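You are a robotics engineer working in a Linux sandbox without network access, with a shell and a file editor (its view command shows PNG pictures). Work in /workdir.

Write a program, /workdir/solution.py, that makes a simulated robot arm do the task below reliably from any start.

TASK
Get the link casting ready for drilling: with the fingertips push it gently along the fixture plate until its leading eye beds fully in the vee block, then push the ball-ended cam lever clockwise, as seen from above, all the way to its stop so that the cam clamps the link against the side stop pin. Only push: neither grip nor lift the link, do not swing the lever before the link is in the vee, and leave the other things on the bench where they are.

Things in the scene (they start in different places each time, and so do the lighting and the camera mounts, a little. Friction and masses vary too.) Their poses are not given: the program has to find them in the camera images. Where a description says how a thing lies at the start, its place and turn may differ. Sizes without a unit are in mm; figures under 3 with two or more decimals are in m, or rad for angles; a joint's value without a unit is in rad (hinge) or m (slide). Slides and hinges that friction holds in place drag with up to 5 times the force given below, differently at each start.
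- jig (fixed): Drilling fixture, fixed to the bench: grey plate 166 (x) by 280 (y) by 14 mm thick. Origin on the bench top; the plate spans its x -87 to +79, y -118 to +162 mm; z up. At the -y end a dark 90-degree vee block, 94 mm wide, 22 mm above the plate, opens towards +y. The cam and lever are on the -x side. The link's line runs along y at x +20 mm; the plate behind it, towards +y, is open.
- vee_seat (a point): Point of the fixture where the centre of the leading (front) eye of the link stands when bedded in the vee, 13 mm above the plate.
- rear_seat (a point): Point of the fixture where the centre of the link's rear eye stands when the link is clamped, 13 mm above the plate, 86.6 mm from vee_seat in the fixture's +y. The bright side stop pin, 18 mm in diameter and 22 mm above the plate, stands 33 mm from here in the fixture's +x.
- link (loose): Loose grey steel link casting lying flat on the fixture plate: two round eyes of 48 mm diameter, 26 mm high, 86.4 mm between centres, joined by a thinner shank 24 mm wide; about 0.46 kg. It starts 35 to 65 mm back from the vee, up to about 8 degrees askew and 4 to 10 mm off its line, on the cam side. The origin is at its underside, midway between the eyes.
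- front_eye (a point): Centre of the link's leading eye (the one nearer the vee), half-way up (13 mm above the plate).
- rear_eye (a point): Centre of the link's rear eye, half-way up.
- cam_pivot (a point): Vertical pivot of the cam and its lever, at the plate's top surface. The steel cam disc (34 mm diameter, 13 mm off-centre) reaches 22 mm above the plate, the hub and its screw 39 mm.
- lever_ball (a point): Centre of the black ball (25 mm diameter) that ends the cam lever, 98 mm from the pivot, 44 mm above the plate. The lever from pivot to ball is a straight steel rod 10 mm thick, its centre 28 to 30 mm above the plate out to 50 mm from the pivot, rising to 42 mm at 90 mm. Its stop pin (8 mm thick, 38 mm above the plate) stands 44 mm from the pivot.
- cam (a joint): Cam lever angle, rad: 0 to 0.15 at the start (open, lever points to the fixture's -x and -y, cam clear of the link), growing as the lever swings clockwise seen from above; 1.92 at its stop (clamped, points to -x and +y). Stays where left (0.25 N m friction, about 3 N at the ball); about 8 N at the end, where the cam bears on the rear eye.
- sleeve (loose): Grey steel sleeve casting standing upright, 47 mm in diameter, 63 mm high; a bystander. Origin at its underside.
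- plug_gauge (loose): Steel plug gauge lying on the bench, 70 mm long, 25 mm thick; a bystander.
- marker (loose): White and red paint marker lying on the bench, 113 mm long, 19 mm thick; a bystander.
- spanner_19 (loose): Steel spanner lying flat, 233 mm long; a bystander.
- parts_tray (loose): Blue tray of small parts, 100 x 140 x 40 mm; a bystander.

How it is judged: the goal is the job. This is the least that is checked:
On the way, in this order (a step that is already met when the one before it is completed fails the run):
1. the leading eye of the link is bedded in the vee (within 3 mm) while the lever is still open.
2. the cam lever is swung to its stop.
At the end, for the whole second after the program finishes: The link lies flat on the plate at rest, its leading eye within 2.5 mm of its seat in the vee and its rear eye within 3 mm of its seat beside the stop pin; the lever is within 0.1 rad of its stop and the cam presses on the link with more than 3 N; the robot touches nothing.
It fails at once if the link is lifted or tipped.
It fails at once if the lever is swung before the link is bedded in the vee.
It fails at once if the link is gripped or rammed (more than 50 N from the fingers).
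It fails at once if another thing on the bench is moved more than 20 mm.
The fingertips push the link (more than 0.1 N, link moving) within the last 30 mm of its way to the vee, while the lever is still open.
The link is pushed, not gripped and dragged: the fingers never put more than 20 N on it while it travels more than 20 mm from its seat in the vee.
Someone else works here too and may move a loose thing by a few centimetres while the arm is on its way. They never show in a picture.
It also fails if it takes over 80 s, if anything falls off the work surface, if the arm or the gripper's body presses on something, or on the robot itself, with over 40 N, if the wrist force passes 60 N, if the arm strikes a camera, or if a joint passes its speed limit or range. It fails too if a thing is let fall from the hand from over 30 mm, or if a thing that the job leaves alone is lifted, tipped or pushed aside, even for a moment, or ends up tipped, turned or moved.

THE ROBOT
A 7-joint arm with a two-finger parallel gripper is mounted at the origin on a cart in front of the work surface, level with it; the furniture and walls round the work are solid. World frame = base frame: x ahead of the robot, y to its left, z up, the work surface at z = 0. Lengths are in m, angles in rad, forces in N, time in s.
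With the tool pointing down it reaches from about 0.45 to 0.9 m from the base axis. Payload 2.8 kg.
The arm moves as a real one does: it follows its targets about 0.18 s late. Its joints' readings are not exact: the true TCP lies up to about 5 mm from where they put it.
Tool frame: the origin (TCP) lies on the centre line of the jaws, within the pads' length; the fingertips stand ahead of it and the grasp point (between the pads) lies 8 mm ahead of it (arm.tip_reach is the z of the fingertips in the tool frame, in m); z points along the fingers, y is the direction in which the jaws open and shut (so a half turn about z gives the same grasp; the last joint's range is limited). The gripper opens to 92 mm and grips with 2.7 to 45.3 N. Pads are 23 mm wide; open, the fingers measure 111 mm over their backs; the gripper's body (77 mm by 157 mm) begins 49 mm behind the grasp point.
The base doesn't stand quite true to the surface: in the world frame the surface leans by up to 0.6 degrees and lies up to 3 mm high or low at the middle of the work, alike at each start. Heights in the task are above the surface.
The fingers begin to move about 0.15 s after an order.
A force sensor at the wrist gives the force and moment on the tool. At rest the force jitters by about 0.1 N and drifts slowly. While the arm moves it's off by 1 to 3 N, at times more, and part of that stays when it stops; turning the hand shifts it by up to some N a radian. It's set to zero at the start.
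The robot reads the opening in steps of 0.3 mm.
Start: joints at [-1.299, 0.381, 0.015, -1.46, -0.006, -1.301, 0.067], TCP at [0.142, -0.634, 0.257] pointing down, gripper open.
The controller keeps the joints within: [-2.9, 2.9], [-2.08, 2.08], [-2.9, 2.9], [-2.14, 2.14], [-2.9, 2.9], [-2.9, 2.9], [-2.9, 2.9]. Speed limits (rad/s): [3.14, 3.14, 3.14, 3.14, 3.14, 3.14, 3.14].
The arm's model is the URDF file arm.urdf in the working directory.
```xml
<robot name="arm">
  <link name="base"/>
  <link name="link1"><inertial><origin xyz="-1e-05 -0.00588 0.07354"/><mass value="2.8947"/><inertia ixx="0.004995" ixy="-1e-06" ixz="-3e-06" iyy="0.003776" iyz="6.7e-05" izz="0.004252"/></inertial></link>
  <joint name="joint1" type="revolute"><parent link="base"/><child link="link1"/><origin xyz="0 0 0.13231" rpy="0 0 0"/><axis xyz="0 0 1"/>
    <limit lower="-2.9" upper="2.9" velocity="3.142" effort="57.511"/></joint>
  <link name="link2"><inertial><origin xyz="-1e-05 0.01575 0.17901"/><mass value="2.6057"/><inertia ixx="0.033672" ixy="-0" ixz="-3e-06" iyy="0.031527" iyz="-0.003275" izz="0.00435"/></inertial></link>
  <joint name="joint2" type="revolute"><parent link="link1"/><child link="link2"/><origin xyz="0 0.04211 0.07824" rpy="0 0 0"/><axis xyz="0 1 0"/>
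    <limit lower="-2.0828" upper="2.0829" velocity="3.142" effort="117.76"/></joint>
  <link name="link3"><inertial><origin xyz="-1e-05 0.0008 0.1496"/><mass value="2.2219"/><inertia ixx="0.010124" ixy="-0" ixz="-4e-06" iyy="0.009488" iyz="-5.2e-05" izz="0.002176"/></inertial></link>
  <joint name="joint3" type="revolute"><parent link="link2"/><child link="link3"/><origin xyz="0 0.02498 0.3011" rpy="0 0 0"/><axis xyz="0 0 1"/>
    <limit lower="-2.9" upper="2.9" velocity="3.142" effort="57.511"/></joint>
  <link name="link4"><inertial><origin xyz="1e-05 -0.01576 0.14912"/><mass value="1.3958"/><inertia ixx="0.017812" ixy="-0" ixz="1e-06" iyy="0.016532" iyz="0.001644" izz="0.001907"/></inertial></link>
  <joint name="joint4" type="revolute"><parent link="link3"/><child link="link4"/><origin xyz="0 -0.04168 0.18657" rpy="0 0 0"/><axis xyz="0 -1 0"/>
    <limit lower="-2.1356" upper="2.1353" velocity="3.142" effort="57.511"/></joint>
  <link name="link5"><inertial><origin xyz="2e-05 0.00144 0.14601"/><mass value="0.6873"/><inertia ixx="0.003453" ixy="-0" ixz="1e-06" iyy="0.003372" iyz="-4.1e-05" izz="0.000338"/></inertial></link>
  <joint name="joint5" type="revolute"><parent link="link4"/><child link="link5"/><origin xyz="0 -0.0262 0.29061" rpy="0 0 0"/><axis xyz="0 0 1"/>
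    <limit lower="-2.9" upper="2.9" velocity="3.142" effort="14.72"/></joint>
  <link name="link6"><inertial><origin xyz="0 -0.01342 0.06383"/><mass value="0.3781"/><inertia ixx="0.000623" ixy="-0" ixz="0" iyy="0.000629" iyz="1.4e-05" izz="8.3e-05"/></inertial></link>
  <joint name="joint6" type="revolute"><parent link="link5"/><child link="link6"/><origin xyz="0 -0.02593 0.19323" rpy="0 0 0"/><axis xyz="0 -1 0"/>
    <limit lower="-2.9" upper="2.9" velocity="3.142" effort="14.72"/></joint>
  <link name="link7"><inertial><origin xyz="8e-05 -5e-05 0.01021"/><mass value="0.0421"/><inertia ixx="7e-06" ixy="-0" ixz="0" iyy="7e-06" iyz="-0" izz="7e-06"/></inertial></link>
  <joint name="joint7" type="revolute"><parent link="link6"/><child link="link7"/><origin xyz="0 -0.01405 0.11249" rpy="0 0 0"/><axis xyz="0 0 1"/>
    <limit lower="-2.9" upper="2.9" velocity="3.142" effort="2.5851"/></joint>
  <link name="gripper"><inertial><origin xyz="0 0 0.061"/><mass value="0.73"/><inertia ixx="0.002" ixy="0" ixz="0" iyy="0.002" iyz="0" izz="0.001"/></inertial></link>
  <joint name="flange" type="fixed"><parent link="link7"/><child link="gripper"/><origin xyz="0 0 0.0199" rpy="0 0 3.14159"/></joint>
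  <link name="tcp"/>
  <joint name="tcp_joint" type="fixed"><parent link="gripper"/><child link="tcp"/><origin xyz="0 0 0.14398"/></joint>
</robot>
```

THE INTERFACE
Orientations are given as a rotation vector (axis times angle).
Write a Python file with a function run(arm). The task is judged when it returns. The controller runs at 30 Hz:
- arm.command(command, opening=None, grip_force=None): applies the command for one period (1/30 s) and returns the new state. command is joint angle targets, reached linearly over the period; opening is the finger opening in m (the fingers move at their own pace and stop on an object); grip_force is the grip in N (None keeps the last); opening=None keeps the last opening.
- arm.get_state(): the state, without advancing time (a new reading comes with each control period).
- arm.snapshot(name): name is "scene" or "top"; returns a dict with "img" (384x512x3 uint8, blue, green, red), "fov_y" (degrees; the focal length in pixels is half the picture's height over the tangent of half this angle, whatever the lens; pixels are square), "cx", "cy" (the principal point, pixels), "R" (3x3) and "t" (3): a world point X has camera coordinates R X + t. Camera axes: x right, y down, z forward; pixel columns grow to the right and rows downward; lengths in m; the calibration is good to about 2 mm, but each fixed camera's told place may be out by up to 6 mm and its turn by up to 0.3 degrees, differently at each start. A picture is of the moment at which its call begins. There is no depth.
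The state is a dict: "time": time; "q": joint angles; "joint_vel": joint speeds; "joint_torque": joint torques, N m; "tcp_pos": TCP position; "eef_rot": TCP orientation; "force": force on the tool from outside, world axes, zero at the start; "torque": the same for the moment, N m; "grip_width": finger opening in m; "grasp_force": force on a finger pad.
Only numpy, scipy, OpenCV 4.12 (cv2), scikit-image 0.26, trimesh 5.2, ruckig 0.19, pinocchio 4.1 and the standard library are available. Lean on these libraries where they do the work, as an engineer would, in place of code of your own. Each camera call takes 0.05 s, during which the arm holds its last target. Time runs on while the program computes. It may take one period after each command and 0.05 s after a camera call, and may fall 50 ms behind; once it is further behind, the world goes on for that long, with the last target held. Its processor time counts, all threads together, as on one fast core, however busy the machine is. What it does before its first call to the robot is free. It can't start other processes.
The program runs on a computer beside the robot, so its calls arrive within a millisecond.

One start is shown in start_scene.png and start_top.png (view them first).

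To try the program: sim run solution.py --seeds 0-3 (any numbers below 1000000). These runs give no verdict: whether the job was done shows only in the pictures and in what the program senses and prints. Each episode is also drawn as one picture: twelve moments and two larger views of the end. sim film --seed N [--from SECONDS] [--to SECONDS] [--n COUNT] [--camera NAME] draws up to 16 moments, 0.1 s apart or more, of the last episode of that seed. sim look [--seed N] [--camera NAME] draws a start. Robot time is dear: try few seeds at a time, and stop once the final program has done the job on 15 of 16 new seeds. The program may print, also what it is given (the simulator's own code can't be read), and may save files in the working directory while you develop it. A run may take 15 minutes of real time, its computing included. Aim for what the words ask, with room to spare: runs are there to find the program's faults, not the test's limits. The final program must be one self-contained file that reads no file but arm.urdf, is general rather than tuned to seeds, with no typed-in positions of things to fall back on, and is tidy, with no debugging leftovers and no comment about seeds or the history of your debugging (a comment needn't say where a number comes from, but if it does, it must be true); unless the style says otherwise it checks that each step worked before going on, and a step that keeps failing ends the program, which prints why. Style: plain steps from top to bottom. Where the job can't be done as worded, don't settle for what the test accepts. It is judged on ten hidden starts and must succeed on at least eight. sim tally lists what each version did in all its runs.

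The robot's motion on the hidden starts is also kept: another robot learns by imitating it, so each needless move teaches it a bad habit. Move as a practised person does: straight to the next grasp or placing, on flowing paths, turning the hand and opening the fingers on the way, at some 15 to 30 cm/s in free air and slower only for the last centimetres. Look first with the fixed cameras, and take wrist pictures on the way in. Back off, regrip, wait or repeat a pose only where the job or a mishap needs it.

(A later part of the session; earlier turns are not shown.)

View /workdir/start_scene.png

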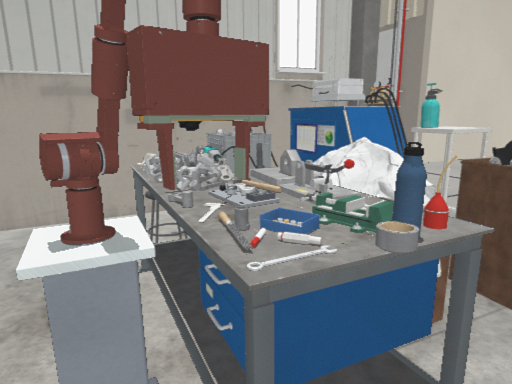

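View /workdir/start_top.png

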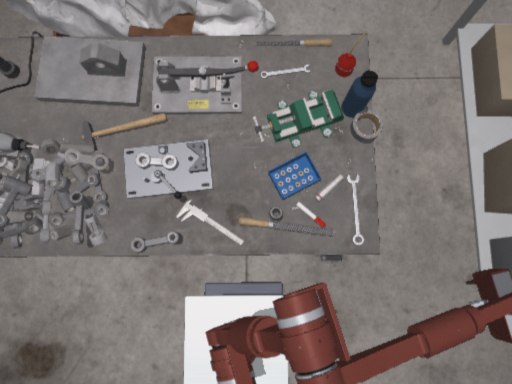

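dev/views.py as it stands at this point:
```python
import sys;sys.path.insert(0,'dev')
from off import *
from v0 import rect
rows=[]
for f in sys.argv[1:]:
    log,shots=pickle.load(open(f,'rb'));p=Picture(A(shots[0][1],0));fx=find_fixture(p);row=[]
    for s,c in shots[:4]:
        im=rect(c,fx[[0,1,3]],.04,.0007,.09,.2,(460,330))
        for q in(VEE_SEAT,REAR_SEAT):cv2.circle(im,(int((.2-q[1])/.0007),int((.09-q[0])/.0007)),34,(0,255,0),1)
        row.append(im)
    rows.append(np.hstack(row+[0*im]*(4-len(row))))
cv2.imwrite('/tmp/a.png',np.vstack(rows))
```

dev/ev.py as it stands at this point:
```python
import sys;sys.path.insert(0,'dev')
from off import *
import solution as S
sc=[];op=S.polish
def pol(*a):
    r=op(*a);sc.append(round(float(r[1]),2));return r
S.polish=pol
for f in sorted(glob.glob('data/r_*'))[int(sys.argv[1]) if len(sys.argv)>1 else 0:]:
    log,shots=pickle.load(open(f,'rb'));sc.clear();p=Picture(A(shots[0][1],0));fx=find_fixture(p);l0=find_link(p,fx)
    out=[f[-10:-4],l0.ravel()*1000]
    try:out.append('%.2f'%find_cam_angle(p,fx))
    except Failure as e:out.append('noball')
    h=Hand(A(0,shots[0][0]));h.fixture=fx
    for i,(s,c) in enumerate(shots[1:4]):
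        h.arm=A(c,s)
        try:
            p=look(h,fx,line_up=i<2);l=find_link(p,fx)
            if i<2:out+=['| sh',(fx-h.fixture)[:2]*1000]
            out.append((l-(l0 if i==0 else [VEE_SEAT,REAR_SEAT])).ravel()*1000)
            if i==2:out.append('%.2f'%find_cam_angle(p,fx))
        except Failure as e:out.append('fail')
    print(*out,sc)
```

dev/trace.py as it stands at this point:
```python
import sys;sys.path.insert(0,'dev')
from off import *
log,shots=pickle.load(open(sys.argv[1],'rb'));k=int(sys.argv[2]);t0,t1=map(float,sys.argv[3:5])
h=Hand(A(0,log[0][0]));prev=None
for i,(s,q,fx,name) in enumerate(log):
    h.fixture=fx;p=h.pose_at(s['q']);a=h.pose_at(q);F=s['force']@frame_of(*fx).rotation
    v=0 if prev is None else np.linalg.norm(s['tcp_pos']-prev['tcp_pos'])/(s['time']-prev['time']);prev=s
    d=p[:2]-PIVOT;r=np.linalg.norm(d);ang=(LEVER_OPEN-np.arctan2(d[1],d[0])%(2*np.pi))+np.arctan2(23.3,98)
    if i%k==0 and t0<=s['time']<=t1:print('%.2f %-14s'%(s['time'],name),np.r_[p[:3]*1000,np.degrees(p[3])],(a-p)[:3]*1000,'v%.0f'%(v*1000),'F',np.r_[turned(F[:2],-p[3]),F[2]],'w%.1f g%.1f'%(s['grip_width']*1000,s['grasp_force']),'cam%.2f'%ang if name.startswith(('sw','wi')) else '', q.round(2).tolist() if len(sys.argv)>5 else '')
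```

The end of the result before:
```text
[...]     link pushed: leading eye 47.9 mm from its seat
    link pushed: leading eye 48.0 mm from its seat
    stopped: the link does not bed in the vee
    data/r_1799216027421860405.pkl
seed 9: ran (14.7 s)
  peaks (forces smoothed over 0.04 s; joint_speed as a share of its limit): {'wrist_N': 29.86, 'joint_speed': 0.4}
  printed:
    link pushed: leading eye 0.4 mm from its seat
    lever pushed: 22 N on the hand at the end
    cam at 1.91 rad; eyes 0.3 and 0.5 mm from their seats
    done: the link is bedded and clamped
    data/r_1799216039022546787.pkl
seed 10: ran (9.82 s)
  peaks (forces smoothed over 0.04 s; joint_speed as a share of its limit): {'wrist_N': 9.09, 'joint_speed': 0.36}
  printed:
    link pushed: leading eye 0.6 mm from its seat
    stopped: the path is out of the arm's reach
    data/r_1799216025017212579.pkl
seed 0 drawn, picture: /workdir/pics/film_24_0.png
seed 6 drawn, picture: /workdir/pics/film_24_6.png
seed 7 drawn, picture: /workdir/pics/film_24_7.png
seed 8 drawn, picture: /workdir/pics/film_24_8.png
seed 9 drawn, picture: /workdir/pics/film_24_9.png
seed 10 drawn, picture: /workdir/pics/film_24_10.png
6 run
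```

```bash
cd /workdir; python3 dev/views.py data/r_1799216027421860405.pkl data/r_1799216025017212579.pkl data/r_1799216005340300799.pkl; python3 dev/ev.py 9;  python3 dev/trace.py data/r_1799216027421860405.pkl 2 4 9;python3 dev/trace.py data/r_1799216025017212579.pkl 2 7.5 10 q; python3 dev/trace.py data/r_1799216005340300799.pkl 3 7.5 14
```

View /tmp/a.png

```text
646069 [14.5 -5.1 18.6 81.2] 0.11 | sh [-0.6 -1.4] [0.1 0.4 0.2 0.4] | sh [-0.3 -1.9] [-0.3  0.1 -3.5 -0.2] [-0.3  0.   0.2 -0.2] 1.90 [0.16, 0.29, 0.26, 0.25, 0.24, 0.22, 0.34]
300799 [17.2 -0.2 13.4 86.1] 0.06 | sh [ 5.3 -1. ] [0.  0.1 0.4 0.1] | sh [ 5.  -1.2] [-0.3 -0.2 -7.5 -0.7] [-0.1 -0.2 -0.2 -0.4] 1.91 [0.14, 0.29, 0.21, 0.2, 0.17, 0.2, 0.33]
479179 [15.   5.6  7.8 91.7] 0.12 | sh [-0.   0.1] [ 0.2 -0.4  0.5 -0.4] | sh [ 0.5 -0.2] [-0.1 -0.3 -5.4 -0.6] [-0.2 -0.3  0.1 -0.5] 1.90 [0.16, 0.33, 0.27, 0.3, 0.25, 0.24, 0.38]
212579 [ 16.7 -16.6   9.   69.5] 0.07 | sh [-0.6  0.9] [0.  0.2 0.5 0.3] | sh [-0.6  1.1] [-0.4 -0.4 -4.4 -0.7] [0.11, 0.24, 0.26, 0.21, 0.23, 0.2]
860405 [-12.6  -3.6  15.6  78.1] 0.01 | sh [ 0.1 -3.3] [0.  0.1 0.2 0. ] | sh [-0.2 -3.1] [-32.5  52.7  -4.9  48. ] [-37.   30.5  -8.8  25.6] 0.02 [0.14, 0.31, 0.26, 0.26, 0.25, 0.23, 0.19]
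546787 [ -0.5 -14.3  15.4  70.6] 0.01 | sh [7.7 0.6] [0.  0.1 0.1 0. ] | sh [7.9 0.1] [-0.2  0.2 -4.5 -0.1] [-0.1 -0.3 -0.2 -0.5] 1.91 [0.18, 0.33, 0.26, 0.32, 0.23, 0.23, 0.37]
4.06 travel_to_link [ 25.9 110.7  82.5 -21.8] [  7.8  18.7 -22. ] v223 F [ 2.3  5.8 -0.3] w26.1 g0.0  
4.12 travel_to_link [ 28.8 119.9  74.  -20.6] [  5.4  11.8 -19.4] v183 F [ 2.8  4.6 -0.7] w26.1 g0.0  
4.19 travel_to_link [ 30.9 126.1  66.1 -19.9] [  3.5   6.4 -16. ] v144 F [ 2.5  3.9 -0.3] w26.1 g0.0  
4.31 bed_link       [ 32.5 127.7  55.1 -19.2] [ 1.1  1.7 -5.1] v97 F [ 3.2  4.  -0.2] w26.1 g0.0  
4.38 bed_link       [ 33.  128.6  51.7 -19.1] [-2.7  1.6  1.5] v41 F [ 2.3  4.5 -0.9] w26.1 g0.0  
4.44 bed_link       [ 33.3 129.2  51.6 -18.7] [-8.8  2.4  3.8] v14 F [3.  3.6 0.7] w26.1 g0.0  
4.51 bed_link       [ 31.7 129.8  52.  -17.7] [-15.4   3.8   4.7] v42 F [3.5 3.6 0.2] w26.1 g0.0  
4.58 bed_link       [ 27.5 130.1  53.3 -15.9] [-20.    5.7   3.6] v74 F [3.8 4.1 0.5] w26.1 g0.0  
4.64 bed_link       [ 21.4 130.4  54.6 -13.4] [-22.4   7.4   1.3] v98 F [3.8 3.8 0.4] w26.1 g0.0  
4.71 bed_link       [ 14.  132.1  55.2 -10.3] [-21.5   7.2  -1.4] v121 F [ 2.9  4.1 -0.6] w26.1 g0.0  
4.78 bed_link       [  6.  134.8  54.9  -7.1] [-17.2   5.4  -3.6] v128 F [ 4.2  4.5 -0.9] w26.1 g0.0  
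4.84 bed_link       [ -2.2 138.   53.7  -4.1] [-10.2   2.6  -4.7] v133 F [2.7 6.2 1.7] w26.1 g0.0  
4.96 push_link      [ -9.3 139.9  50.3  -1.3] [-2.7  0.9 -2.9] v60 F [ 2.4  4.8 -0.2] w26.1 g0.0  
5.03 push_link      [-10.8 140.2  48.8  -0.7] [ 1.1  0.  -2.7] v27 F [ 3.1  3.3 -0. ] w26.1 g0.0  
5.09 push_link      [-10.8 140.3  48.1  -0.7] [ 4.7 -0.8 -4.2] v7 F [ 2.9  3.5 -0.1] w26.1 g0.0  
5.16 push_link      [ -9.9 140.7  47.5  -1.2] [ 8.1 -2.1 -6.4] v23 F [4.  3.5 0.3] w26.1 g0.0  
5.22 push_link      [ -8.5 140.3  45.2  -2.2] [11.1 -2.6 -7.1] v50 F [3.9 4.  0.1] w26.1 g0.0  
5.29 push_link      [ -5.1 139.8  42.8  -3.6] [12.  -3.1 -7.7] v66 F [ 2.9  4.4 -0.4] w26.1 g0.0  
5.36 push_link      [ -1.2 139.   40.1  -5.2] [12.3 -3.4 -8.1] v74 F [ 2.5  2.9 -0.3] w26.1 g0.0  
5.42 push_link      [  2.9 138.2  37.2  -6.9] [12.4 -3.6 -8.4] v77 F [3.2 2.8 0. ] w26.1 g0.0  
5.49 push_link      [  7.1 137.3  34.2  -8.7] [12.3 -3.8 -8.7] v79 F [ 2.9  3.6 -0.2] w26.1 g0.0  
5.56 push_link      [ 11.3 136.3  31.  -10.4] [12.  -4.2 -9. ] v80 F [2.3 3.4 0.1] w26.1 g0.0  
5.62 push_link      [ 15.3 135.2  27.7 -12.2] [11.3 -4.9 -9.5] v80 F [3.3 4.  0.6] w26.1 g0.0  
5.69 push_link      [ 19.2 134.   24.3 -13.9] [10.  -6.5 -9.8] v80 F [ 2.6  4.2 -0.7] w26.1 g0.0  
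5.76 push_link      [ 22.9 132.4  20.7 -15.5] [ 6.7 -9.2 -9.2] v83 F [ 2.9  3.9 -0.3] w26.1 g0.0  
5.83 push_link      [ 26.7 130.2  17.1 -16.7] [  1.9 -11.4  -6.8] v84 F [ 4.5  5.9 -0.1] w26.1 g0.0  
5.89 push_link      [ 27.7 126.4  14.1 -17.6] [ -0.2 -10.9  -4.1] v73 F [ 2.4  4.3 -0.5] w26.1 g0.0  
5.96 push_link      [ 28.6 122.5  13.  -18.1] [-1.9 -9.5 -3. ] v60 F [ 3.2  4.  -0.2] w26.1 g0.0  
6.03 push_link      [ 29.4 119.1  12.2 -18.4] [-3.6 -8.6 -2.2] v52 F [ 3.3  3.3 -0.1] w26.1 g0.0  
6.09 push_link      [ 28.6 115.9  10.8 -18.6] [-3.3 -8.  -0.8] v58 F [2.4 3.4 0.2] w26.1 g0.0  
6.16 push_link      [ 27.  112.8   9.1 -18.6] [-1.6 -7.6  0.9] v56 F [ 3.3  4.3 -0.2] w26.1 g0.0  
6.22 push_link      [ 25.5 109.7   8.5 -18.6] [-0.2 -7.2  1.5] v50 F [2.4 4.2 0.3] w26.1 g0.0  
6.29 push_link      [ 25.  107.1   8.5 -18. ] [ 0.1 -7.3  1.5] v34 F [ 2.6  4.4 -0.4] w26.1 g0.1  
6.36 push_link      [ 26.  104.9   8.9 -17.7] [-1.4 -7.7  1.1] v34 F [ 3.9  6.3 -1. ] w26.1 g0.5  
6.42 push_link      [ 25.4 102.1   9.  -17.3] [-1.2 -7.5  1. ] v44 F [ 2.7  4.5 -0.5] w26.1 g0.3  
6.49 push_link      [ 24.9  99.4   9.3 -16.4] [-1.3 -7.4  0.7] v41 F [3.1 4.5 0. ] w26.1 g0.3  
6.56 push_link      [ 24.5  96.7   9.5 -15.4] [-1.6 -7.3  0.5] v40 F [ 3.2  4.9 -1. ] w26.1 g0.3  
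6.62 push_link      [ 24.1  94.1   9.6 -14.3] [-1.8 -7.3  0.4] v40 F [ 3.4  5.9 -0.1] w26.1 g0.3  
6.69 push_link      [ 23.4  91.4   9.6 -13. ] [-2.  -7.2  0.4] v41 F [ 3.4  5.2 -1.4] w26.1 g0.3  
6.76 push_link      [ 22.8  88.9   9.7 -11.6] [-2.2 -7.1  0.3] v40 F [ 3.4  5.7 -0.4] w26.1 g0.3  
6.83 push_link      [ 22.   86.3   9.6 -10.1] [-2.3 -7.1  0.4] v40 F [ 3.   4.5 -0.6] w26.1 g0.3  
6.89 push_link      [22.  86.   9.8 -8.5] [-3.2 -9.4  0.2] v6 F [ 3.6 10.7 -1. ] w26.1 g3.0  
6.96 push_link      [21.5 86.4 10.  -6.8] [ -3.6 -12.2   0. ] v11 F [ 4.1 13.2 -1.2] w26.1 g4.1  
7.03 bed_link       [20.9 86.8 10.2 -5.1] [ -2.9 -12.4  -0.2] v11 F [ 5.2 16.  -1.6] w25.9 g5.1  
7.09 bed_link       [20.4 87.1 10.4 -3.7] [ -2.2 -11.5  -0.4] v8 F [ 5.2 16.6 -1.6] w25.9 g5.5  
7.16 bed_link       [20.1 87.3 10.5 -3. ] [-1.1 -8.5 -0.5] v5 F [ 5.5 16.1 -1.4] w25.9 g5.5  
7.22 bed_link       [20.1 87.3 10.5 -2.9] [-0.1 -4.  -0.5] v1 F [ 5.3 15.8 -1.6] w25.9 g5.4  
7.29 bed_link       [19.8 87.6 10.5 -3.3] [ 1.3  0.3 -0.5] v8 F [ 5.2 11.  -2.5] w25.9 g3.3  
7.36 bed_link       [19.  87.9 10.5 -4.1] [ 2.9  3.8 -0.5] v9 F [ 3.5  7.4 -2.3] w25.9 g1.5  
7.47 bed_link       [19.8 87.8 10.8 -5.7] [2.5 5.5 0.8] v11 F [3.2 4.3 0.9] w26.1 g0.0  
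7.54 bed_link       [20.2 88.6 11.2 -6.3] [1.9 4.8 4.4] v18 F [3.8 3.8 0.5] w26.1 g0.0  
7.61 bed_link       [20.9 89.7 12.3 -6.7] [0.6 4.1 9. ] v26 F [3.4 4.5 0.3] w26.1 g0.0  
7.67 bed_link       [21.5 90.6 13.6 -6.8] [-1.6  4.3 15.7] v28 F [ 3.   4.3 -0.4] w26.1 g0.0  
7.74 bed_link       [21.  91.3 17.6 -6.7] [-4.4  5.7 20.4] v75 F [3.9 4.1 0.1] w26.1 g0.0  
7.81 bed_link       [19.8 92.3 24.3 -6.6] [-8.5  8.1 21.4] v112 F [4.2 4.3 0.8] w26.1 g0.0  
7.88 bed_link       [18.3 93.7 33.1 -6.1] [-13.9  11.1  18.3] v142 F [3.6 4.2 0.2] w26.1 g0.0  
7.94 bed_link       [15.8 95.8 41.7 -5.5] [-19.   14.   12.5] v139 F [ 3.5  2.  -0.4] w26.1 g0.0  
8.01 bed_link       [  9.7 100.5  48.   -4.4] [-19.7  13.6   6.3] v151 F [3.2 4.6 1.9] w26.1 g0.0  
8.07 bed_link       [  2.5 105.8  51.9  -3.2] [-17.   11.2   0.6] v145 F [ 3.5  4.1 -0.1] w26.1 g0.0  
8.14 bed_link       [ -5.3 111.5  53.3  -1.9] [-11.2   6.7  -3.2] v148 F [2.1 3.7 0.4] w26.1 g0.0  
8.21 bed_link       [-11.7 115.9  52.7  -0.9] [-5.2  2.6 -4.7] v85 F [2.2 2.7 0.5] w26.1 g0.0  
8.32 push_link      [-15.6 118.1  49.9  -0.2] [ 1.  -0.2 -3. ] v36 F [ 3.7  3.7 -0.1] w26.1 g0.0  
8.39 push_link      [-16.  118.4  49.   -0.2] [ 4.2 -1.  -3.9] v7 F [ 3.2  3.6 -0.3] w26.1 g0.0  
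8.46 push_link      [-15.2 118.6  48.6  -0.6] [ 7.5 -2.1 -6.1] v18 F [4.1 4.  0.1] w26.1 g0.0  
8.53 push_link      [-14.3 118.2  46.4  -1.5] [11.  -2.5 -6.8] v43 F [ 2.2  4.2 -0.2] w26.1 g0.0  
8.59 push_link      [-11.  117.6  44.   -2.8] [12.1 -2.8 -7.4] v65 F [3.4 4.  0.6] w26.1 g0.0  
8.66 push_link      [ -7.2 116.8  41.4  -4.4] [12.6 -3.  -7.8] v72 F [ 3.   4.2 -0.2] w26.1 g0.0  
8.72 push_link      [ -3.1 115.9  38.6  -6.1] [12.8 -3.1 -8.1] v77 F [ 3.3  4.7 -0.2] w26.1 g0.0  
8.79 push_link      [  1.1 115.   35.6  -7.9] [12.8 -3.2 -8.4] v79 F [3.  4.8 0.3] w26.1 g0.0  
8.86 push_link      [  5.3 114.1  32.5  -9.7] [12.5 -3.5 -8.7] v80 F [ 3.9  4.5 -0. ] w26.1 g0.0  
8.93 push_link      [  9.4 113.1  29.3 -11.5] [12.  -4.  -9.1] v81 F [ 4.2  4.5 -1.2] w26.1 g0.0  
8.99 push_link      [ 13.4 111.9  26.  -13.3] [11.1 -5.  -9.6] v80 F [3.9 4.1 0. ] w26.1 g0.0  
7.52 push_lever     [ 8.4 58.5 43.3  7.2] [-15.  -19.7  16.4] v156 F [ 1.9 -0.4  1.5] w26.1 g0.0  [0.18, 0.36, 0.02, -1.88, -0.01, -0.91, -1.45]
7.58 push_lever     [ 3.9 52.1 50.8  9.8] [-16.4 -22.8  13. ] v165 F [1.5 0.8 0.2] w26.1 g0.0  [0.17, 0.34, 0.02, -1.89, -0.01, -0.91, -1.52]
7.65 push_lever     [-1.3 44.1 56.9 12.7] [-17.3 -24.8   9.6] v171 F [ 3.  -1.2  0.2] w20.5 g0.0  [0.15, 0.32, 0.02, -1.91, -0.01, -0.91, -1.59]
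7.72 push_lever     [-6.9 35.2 61.8 15.9] [-17.8 -26.    6.5] v175 F [ 1.5 -1.6  0.9] w11.2 g0.0  [0.14, 0.3, 0.02, -1.93, -0.01, -0.91, -1.66]
7.78 push_lever     [-12.7  25.6  65.4  19.1] [-18.1 -26.7   3.6] v177 F [ 1.9 -0.9  1.4] w8.7 g0.0  [0.12, 0.29, 0.02, -1.95, -0.01, -0.9, -1.74]
7.85 push_lever     [-18.8  15.7  68.   22.5] [-18.1 -27.    0.8] v181 F [ 2.1 -1.1  0.7] w8.1 g0.0  [0.11, 0.27, 0.02, -1.97, -0.01, -0.9, -1.81]
7.92 push_lever     [-25.5   5.3  69.4  25.9] [-17.6 -26.9  -2.1] v185 F [ 0.9 -3.4  0.9] w8.1 g0.0  [0.09, 0.26, 0.02, -1.99, -0.01, -0.89, -1.89]
7.98 push_lever     [-32.4  -5.2  69.6  29.3] [-16.7 -26.2  -5.5] v189 F [ 0.9 -3.   0.6] w8.1 g0.0  [0.08, 0.25, 0.02, -2.01, -0.01, -0.88, -1.96]
8.05 push_lever     [-38.6 -15.4  68.7  32.7] [-16.6 -25.   -9.6] v176 F [ 1.2 -1.9 -0.4] w7.9 g0.0  [0.06, 0.25, 0.02, -2.03, -0.01, -0.86, -2.03]
8.12 push_lever     [-44.6 -25.2  66.3  36.1] [-16.3 -21.7 -15.1] v175 F [1.7 0.9 0.7] w7.9 g0.0  [0.05, 0.25, 0.02, -2.06, -0.01, -0.84, -2.08]
8.18 push_lever     [-50.5 -34.1  62.   39.2] [-15.6 -14.  -19.8] v174 F [0.4 0.4 1.9] w7.9 g0.0  [0.05, 0.25, 0.02, -2.07, -0.01, -0.82, -2.11]
8.25 push_lever     [-56.  -42.   55.6  41.5] [-14.6  -3.1 -19.5] v173 F [0.1 0.1 1.2] w7.9 g0.0  [0.06, 0.25, 0.02, -2.09, -0.01, -0.8, -2.1]
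8.32 push_lever     [-61.4 -47.9  48.9  42.8] [-12.9   6.4 -15.2] v147 F [-0.4 -2.3  1.7] w7.9 g0.0  [0.07, 0.25, 0.02, -2.1, -0.01, -0.79, -2.09]
8.38 push_lever     [-66.1 -47.5  43.4  43.8] [-11.1   8.7 -10.3] v104 F [ 1.3 -0.5 -0.2] w7.9 g0.0  [0.08, 0.25, 0.02, -2.1, -0.01, -0.79, -2.09]
8.45 push_lever     [-70.3 -44.1  39.1  44.5] [-9.5  7.4 -6.1] v103 F [ 1.1 -1.6 -0.8] w7.9 g0.0  [0.08, 0.25, 0.02, -2.11, -0.01, -0.79, -2.06]
8.52 push_lever     [-74.3 -40.2  36.   44.9] [-8.8  5.8 -3. ] v95 F [ 2.  -1.2 -0.5] w7.9 g0.0  [0.09, 0.24, 0.02, -2.11, -0.01, -0.79, -2.02]
7.53 push_link      [15.1 59.9 10.   2.7] [ 0.1 -8.1  0. ] v1 F [-2.3  2.7 -1.6] w26.1 g3.4  
7.63 bed_link       [15.1 59.8 10.   2.8] [ 0.1 -7.3  0. ] v1 F [-2.3  3.6 -1.5] w26.1 g3.7  
7.73 bed_link       [15.  59.9 10.   2.8] [ 0. -3. -0.] v0 F [-2.2  3.6 -1.5] w26.1 g3.7  
7.83 bed_link       [15.  60.  10.   2.8] [-0.1  3.2 -0. ] v4 F [-2.1  0.1 -1.6] w26.1 g2.4  
7.98 push_lever     [14.5 60.7 10.4  2.6] [0.2 6.5 1.3] v8 F [-2.7 -5.8 -0. ] w26.1 g0.1  
8.08 push_lever     [13.3 62.3 10.6  2.6] [1.1 5.5 7.6] v23 F [-2.5 -5.4  0. ] w26.1 g0.0  
8.18 push_lever     [12.5 63.8 13.6  2.7] [-0.2  2.7 15.7] v50 F [-2.8 -5.2 -0.4] w26.1 g0.0  
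8.28 push_lever     [12.9 64.4 21.9  3.3] [-5.8 -4.7 21.4] v98 F [-2.1 -5.7 -0.9] w26.1 g0.0  
8.38 push_lever     [11.4 62.6 34.9  5.3] [-12.1 -14.6  19.4] v149 F [-3.7 -5.7  1.1] w26.1 g0.0  
8.48 push_lever     [ 6.8 55.3 47.7  8.7] [-16.2 -21.1  14.1] v161 F [-3.7 -5.5  1.3] w26.1 g0.0  
8.58 push_lever     [-0.6 43.8 57.5 12.9] [-17.7 -24.4   9. ] v171 F [-3.  -5.3 -1.1] w20.5 g0.0  
8.68 push_lever     [-9.  30.1 64.3 17.7] [-18.4 -26.    4.5] v177 F [-3.7 -6.2 -0.9] w9.6 g0.0  
8.78 push_lever     [-18.3  15.2  68.5  22.7] [-18.3 -26.6   0.3] v182 F [-1.4 -6.3  0. ] w8.1 g0.0  
8.88 push_lever     [-28.5  -0.3  70.2  27.9] [-17.2 -26.3  -4.3] v188 F [-4.1 -4.6 -0.5] w8.1 g0.0  
8.98 push_lever     [-37.8 -15.6  69.2  33. ] [-16.9 -24.9 -10.2] v177 F [-4.7 -4.7  1.6] w7.9 g0.0  
9.08 push_lever     [-46.7 -30.2  65.   38. ] [-16.4 -18.3 -18.4] v175 F [-6.  -4.   1.4] w7.9 g0.0  
9.18 push_lever     [-55.4 -42.8  56.2  41.7] [-14.8  -2.5 -20.1] v179 F [-4.7 -4.8  0.2] w7.9 g0.0  
9.28 push_lever     [-63.8 -49.5  46.4  43.6] [-11.6   9.3 -13.2] v124 F [-5.1 -5.3 -0.4] w7.9 g0.0  
9.38 push_lever     [-70.2 -44.8  38.7  44.9] [-9.2  7.8 -5.7] v109 F [-4.8 -4.3  0.1] w7.9 g0.0  
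9.48 push_lever     [-75.6 -39.5  35.2  44.9] [-9.3  6.3 -2.2] v64 F [-4.4 -3.9  0.4] w7.9 g0.0  
9.58 push_lever     [-80.8 -36.1  34.   42.7] [-11.5   8.7  -1. ] v67 F [-3.9 -4.8 -0. ] w7.9 g0.0  
9.68 push_lever     [-83.  -36.   34.5  38.4] [-16.5  15.7  -1.5] v41 F [ -0.9 -10.7  -0. ] w7.9 g1.4  
9.78 push_lever     [-89.  -32.8  34.9  33.3] [-17.   20.1  -2.1] v90 F [ -2.  -14.3  -3.9] w7.9 g4.5  
9.88 push_lever     [-96.  -26.8  35.   27.7] [-15.7  22.4  -2.3] v93 F [ -3.3 -14.7  -2.2] w7.9 g4.6  
9.98 push_lever     [-102.5  -20.    35.    22. ] [-14.   24.3  -2.4] v95 F [ -3.8 -13.2  -0.9] w7.9 g4.8  
10.08 push_lever     [-108.5  -12.5   35.    16.3] [-12.   26.   -2.4] v96 F [ -3.2 -15.3   2.3] w7.9 g5.1  
10.18 push_lever     [-113.9   -4.2   35.    10.5] [-9.6 27.3 -2.4] v102 F [ -3.2 -14.5   3.3] w7.9 g5.0  
10.28 push_lever     [-118.5    4.9   35.1    4.8] [-7.  28.  -2.3] v102 F [ -4.4 -16.4   4.5] w7.9 g5.0  
10.38 push_lever     [-122.1   14.2   35.1   -0.9] [-4.5 28.7 -2.1] v98 F [ -5.2 -16.8   7.1] w8.1 g5.5  
10.48 push_lever     [-124.8   23.8   35.1   -6.6] [-1.9 29.1 -1.8] v101 F [ -5.3 -17.7  10. ] w8.1 g5.8  
10.58 push_lever     [-126.5   33.6   35.1  -12.3] [ 0.8 29.2 -1.4] v100 F [ -5.7 -17.5  11.9] w8.1 g5.8  
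10.68 push_lever     [-127.4   43.5   35.3  -18. ] [ 3.6 29.2 -1.2] v99 F [ -2.3 -17.2   9.8] w8.1 g5.3  
10.78 push_lever     [-127.2   53.3   35.4  -23.7] [ 6.3 29.  -0.8] v98 F [ -4.8 -18.5   8. ] w8.1 g5.4  
10.88 push_lever     [-126.    63.1   35.4  -29.3] [ 9.  28.5 -0.6] v101 F [ -3.9 -17.7   9.1] w8.1 g5.7  
10.98 push_lever     [-123.8   73.    35.4  -35. ] [11.5 27.5 -0.2] v102 F [ -4.4 -17.8   9.1] w8.1 g5.9  
11.08 push_lever     [-120.6   82.7   35.4  -40.7] [13.9 26.1  0.1] v103 F [ -4.8 -18.4   8. ] w8.1 g6.1  
11.18 push_lever     [-116.    92.7   35.5  -46.5] [15.6 23.7  0.4] v107 F [ -5.1 -17.    6.3] w8.1 g5.8  
11.28 push_lever     [-110.8  101.7   35.5  -52.1] [15.9 20.4  0.7] v102 F [ -4.1 -17.6   7.2] w8.1 g5.8  
11.38 push_lever     [-105.3  109.2   35.5  -57. ] [13.1 15.3  0.9] v86 F [ -1.9 -17.    5.4] w8.1 g5.5  
11.48 push_lever     [-101.2  113.9   35.5  -60.4] [10.6 11.8  1.1] v50 F [ -1.5 -16.    3.4] w8.1 g5.3  
11.58 push_lever     [-98.9 116.5  35.5 -62.5] [ 9.7 10.5  1.2] v31 F [ -1.4 -16.    3.7] w8.1 g5.3  
11.68 push_lever     [-97.1 118.3  35.6 -64. ] [9.6 9.9 1.4] v23 F [ -0.1 -16.4   4.2] w8.1 g5.2  
11.78 push_lever     [-95.6 119.8  35.6 -65.2] [9.6 9.7 1.5] v21 F [  0.3 -16.    3.1] w8.1 g5.2  
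11.88 push_lever     [-94.2 121.1  35.6 -66.4] [9.9 9.5 1.6] v17 F [  0.  -16.9   2.6] w8.1 g5.4  
11.98 push_lever     [-93.2 122.2  35.6 -67.5] [10.5  9.6  1.8] v15 F [  0.3 -17.3   3.9] w8.1 g6.0  
12.08 push_lever     [-92.3 123.1  35.5 -68.7] [11.3  9.8  1.9] v13 F [  0.2 -18.7   4.7] w7.9 g6.7  
12.18 push_lever     [-91.4 124.   35.5 -69.8] [12.1 10.   2.2] v13 F [  0.5 -20.4   6.1] w7.9 g7.5  
12.28 push_lever     [-90.6 124.9  35.5 -70.9] [13.  10.2  2.4] v12 F [  0.3 -22.1   6.7] w7.9 g8.3  
12.38 push_lever     [-89.8 125.7  35.5 -72. ] [13.9 10.3  2.7] v12 F [  0.5 -23.9   7.8] w7.9 g9.1  
12.48 push_lever     [-89.2 126.4  35.4 -73.2] [15.1 10.6  3.1] v5 F [  1.3 -26.3   9.9] w7.9 g10.3  
12.58 push_lever     [-89.3 126.6  35.4 -74.3] [16.9 11.4  3.5] v2 F [  1.9 -30.1  12.6] w7.9 g12.4  
12.68 withdraw       [-89.4 126.8  35.4 -75.4] [16.4 10.9  3.5] v3 F [  2.9 -33.9  15. ] w7.9 g14.0 cam1.91 
12.78 withdraw       [-89.4 126.9  35.4 -75.9] [12.5  8.8  3.1] v1 F [  2.9 -34.2  15.5] w7.9 g14.2 cam1.91 
12.88 withdraw       [-89.5 126.9  35.5 -76. ] [3.4 4.4 2.8] v4 F [  2.6 -29.7  11.4] w7.9 g12.0 cam1.91 
12.98 withdraw       [-89.7 126.7  35.8 -75.8] [-7.7 -0.1 11.8] v9 F [  3.  -14.5  -1.6] w7.9 g4.5 cam1.91 
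13.08 withdraw       [-90.1 129.2  42.5 -75.2] [-10.5  -0.5  26.3] v117 F [ 1.8 -3.7 -0.2] w7.9 g0.0 cam1.92 
13.18 withdraw       [-96.3 129.4  57.7 -74.7] [-3.3  6.6 34.5] v182 F [ 0.7 -4.9  0.7] w7.9 g0.0 cam1.87 
13.28 withdraw       [-100.   130.2   76.3  -74.7] [ 3.6 17.  37.6] v206 F [ 1.  -5.7 -1.7] w7.9 g0.0 cam1.85 
13.38 withdraw       [-98.3 137.4  97.7 -74.9] [ 6.7 25.1 35. ] v237 F [ 2.  -5.  -0.6] w7.9 g0.0 cam1.91 
13.48 withdraw       [-95.  150.7 117.9 -74.9] [ 9.3 30.1 29. ] v244 F [-0.2 -6.1  0.3] w7.9 g0.0 cam2.00 
13.58 withdraw       [-89.9 166.6 135.3 -75.2] [ 9.9 31.7 19.6] v243 F [ 1.3 -5.2 -0.2] w7.9 g0.0 cam2.09 
13.68 withdraw       [-84.3 184.5 148.7 -75.4] [ 8.5 26.8  9.7] v221 F [ 1.6 -4.1  0.5] w7.9 g0.0 cam2.18 
13.78 withdraw       [-78.9 201.  156.1 -75.6] [ 5.6 18.2  3.6] v157 F [ 1.4 -5.2  1.2] w7.9 g0.0 cam2.26 
13.88 withdraw       [-75.8 212.  159.1 -75.8] [3.4 9.8 0.8] v100 F [ 1.1 -6.  -0.2] w7.9 g0.0 cam2.29
```

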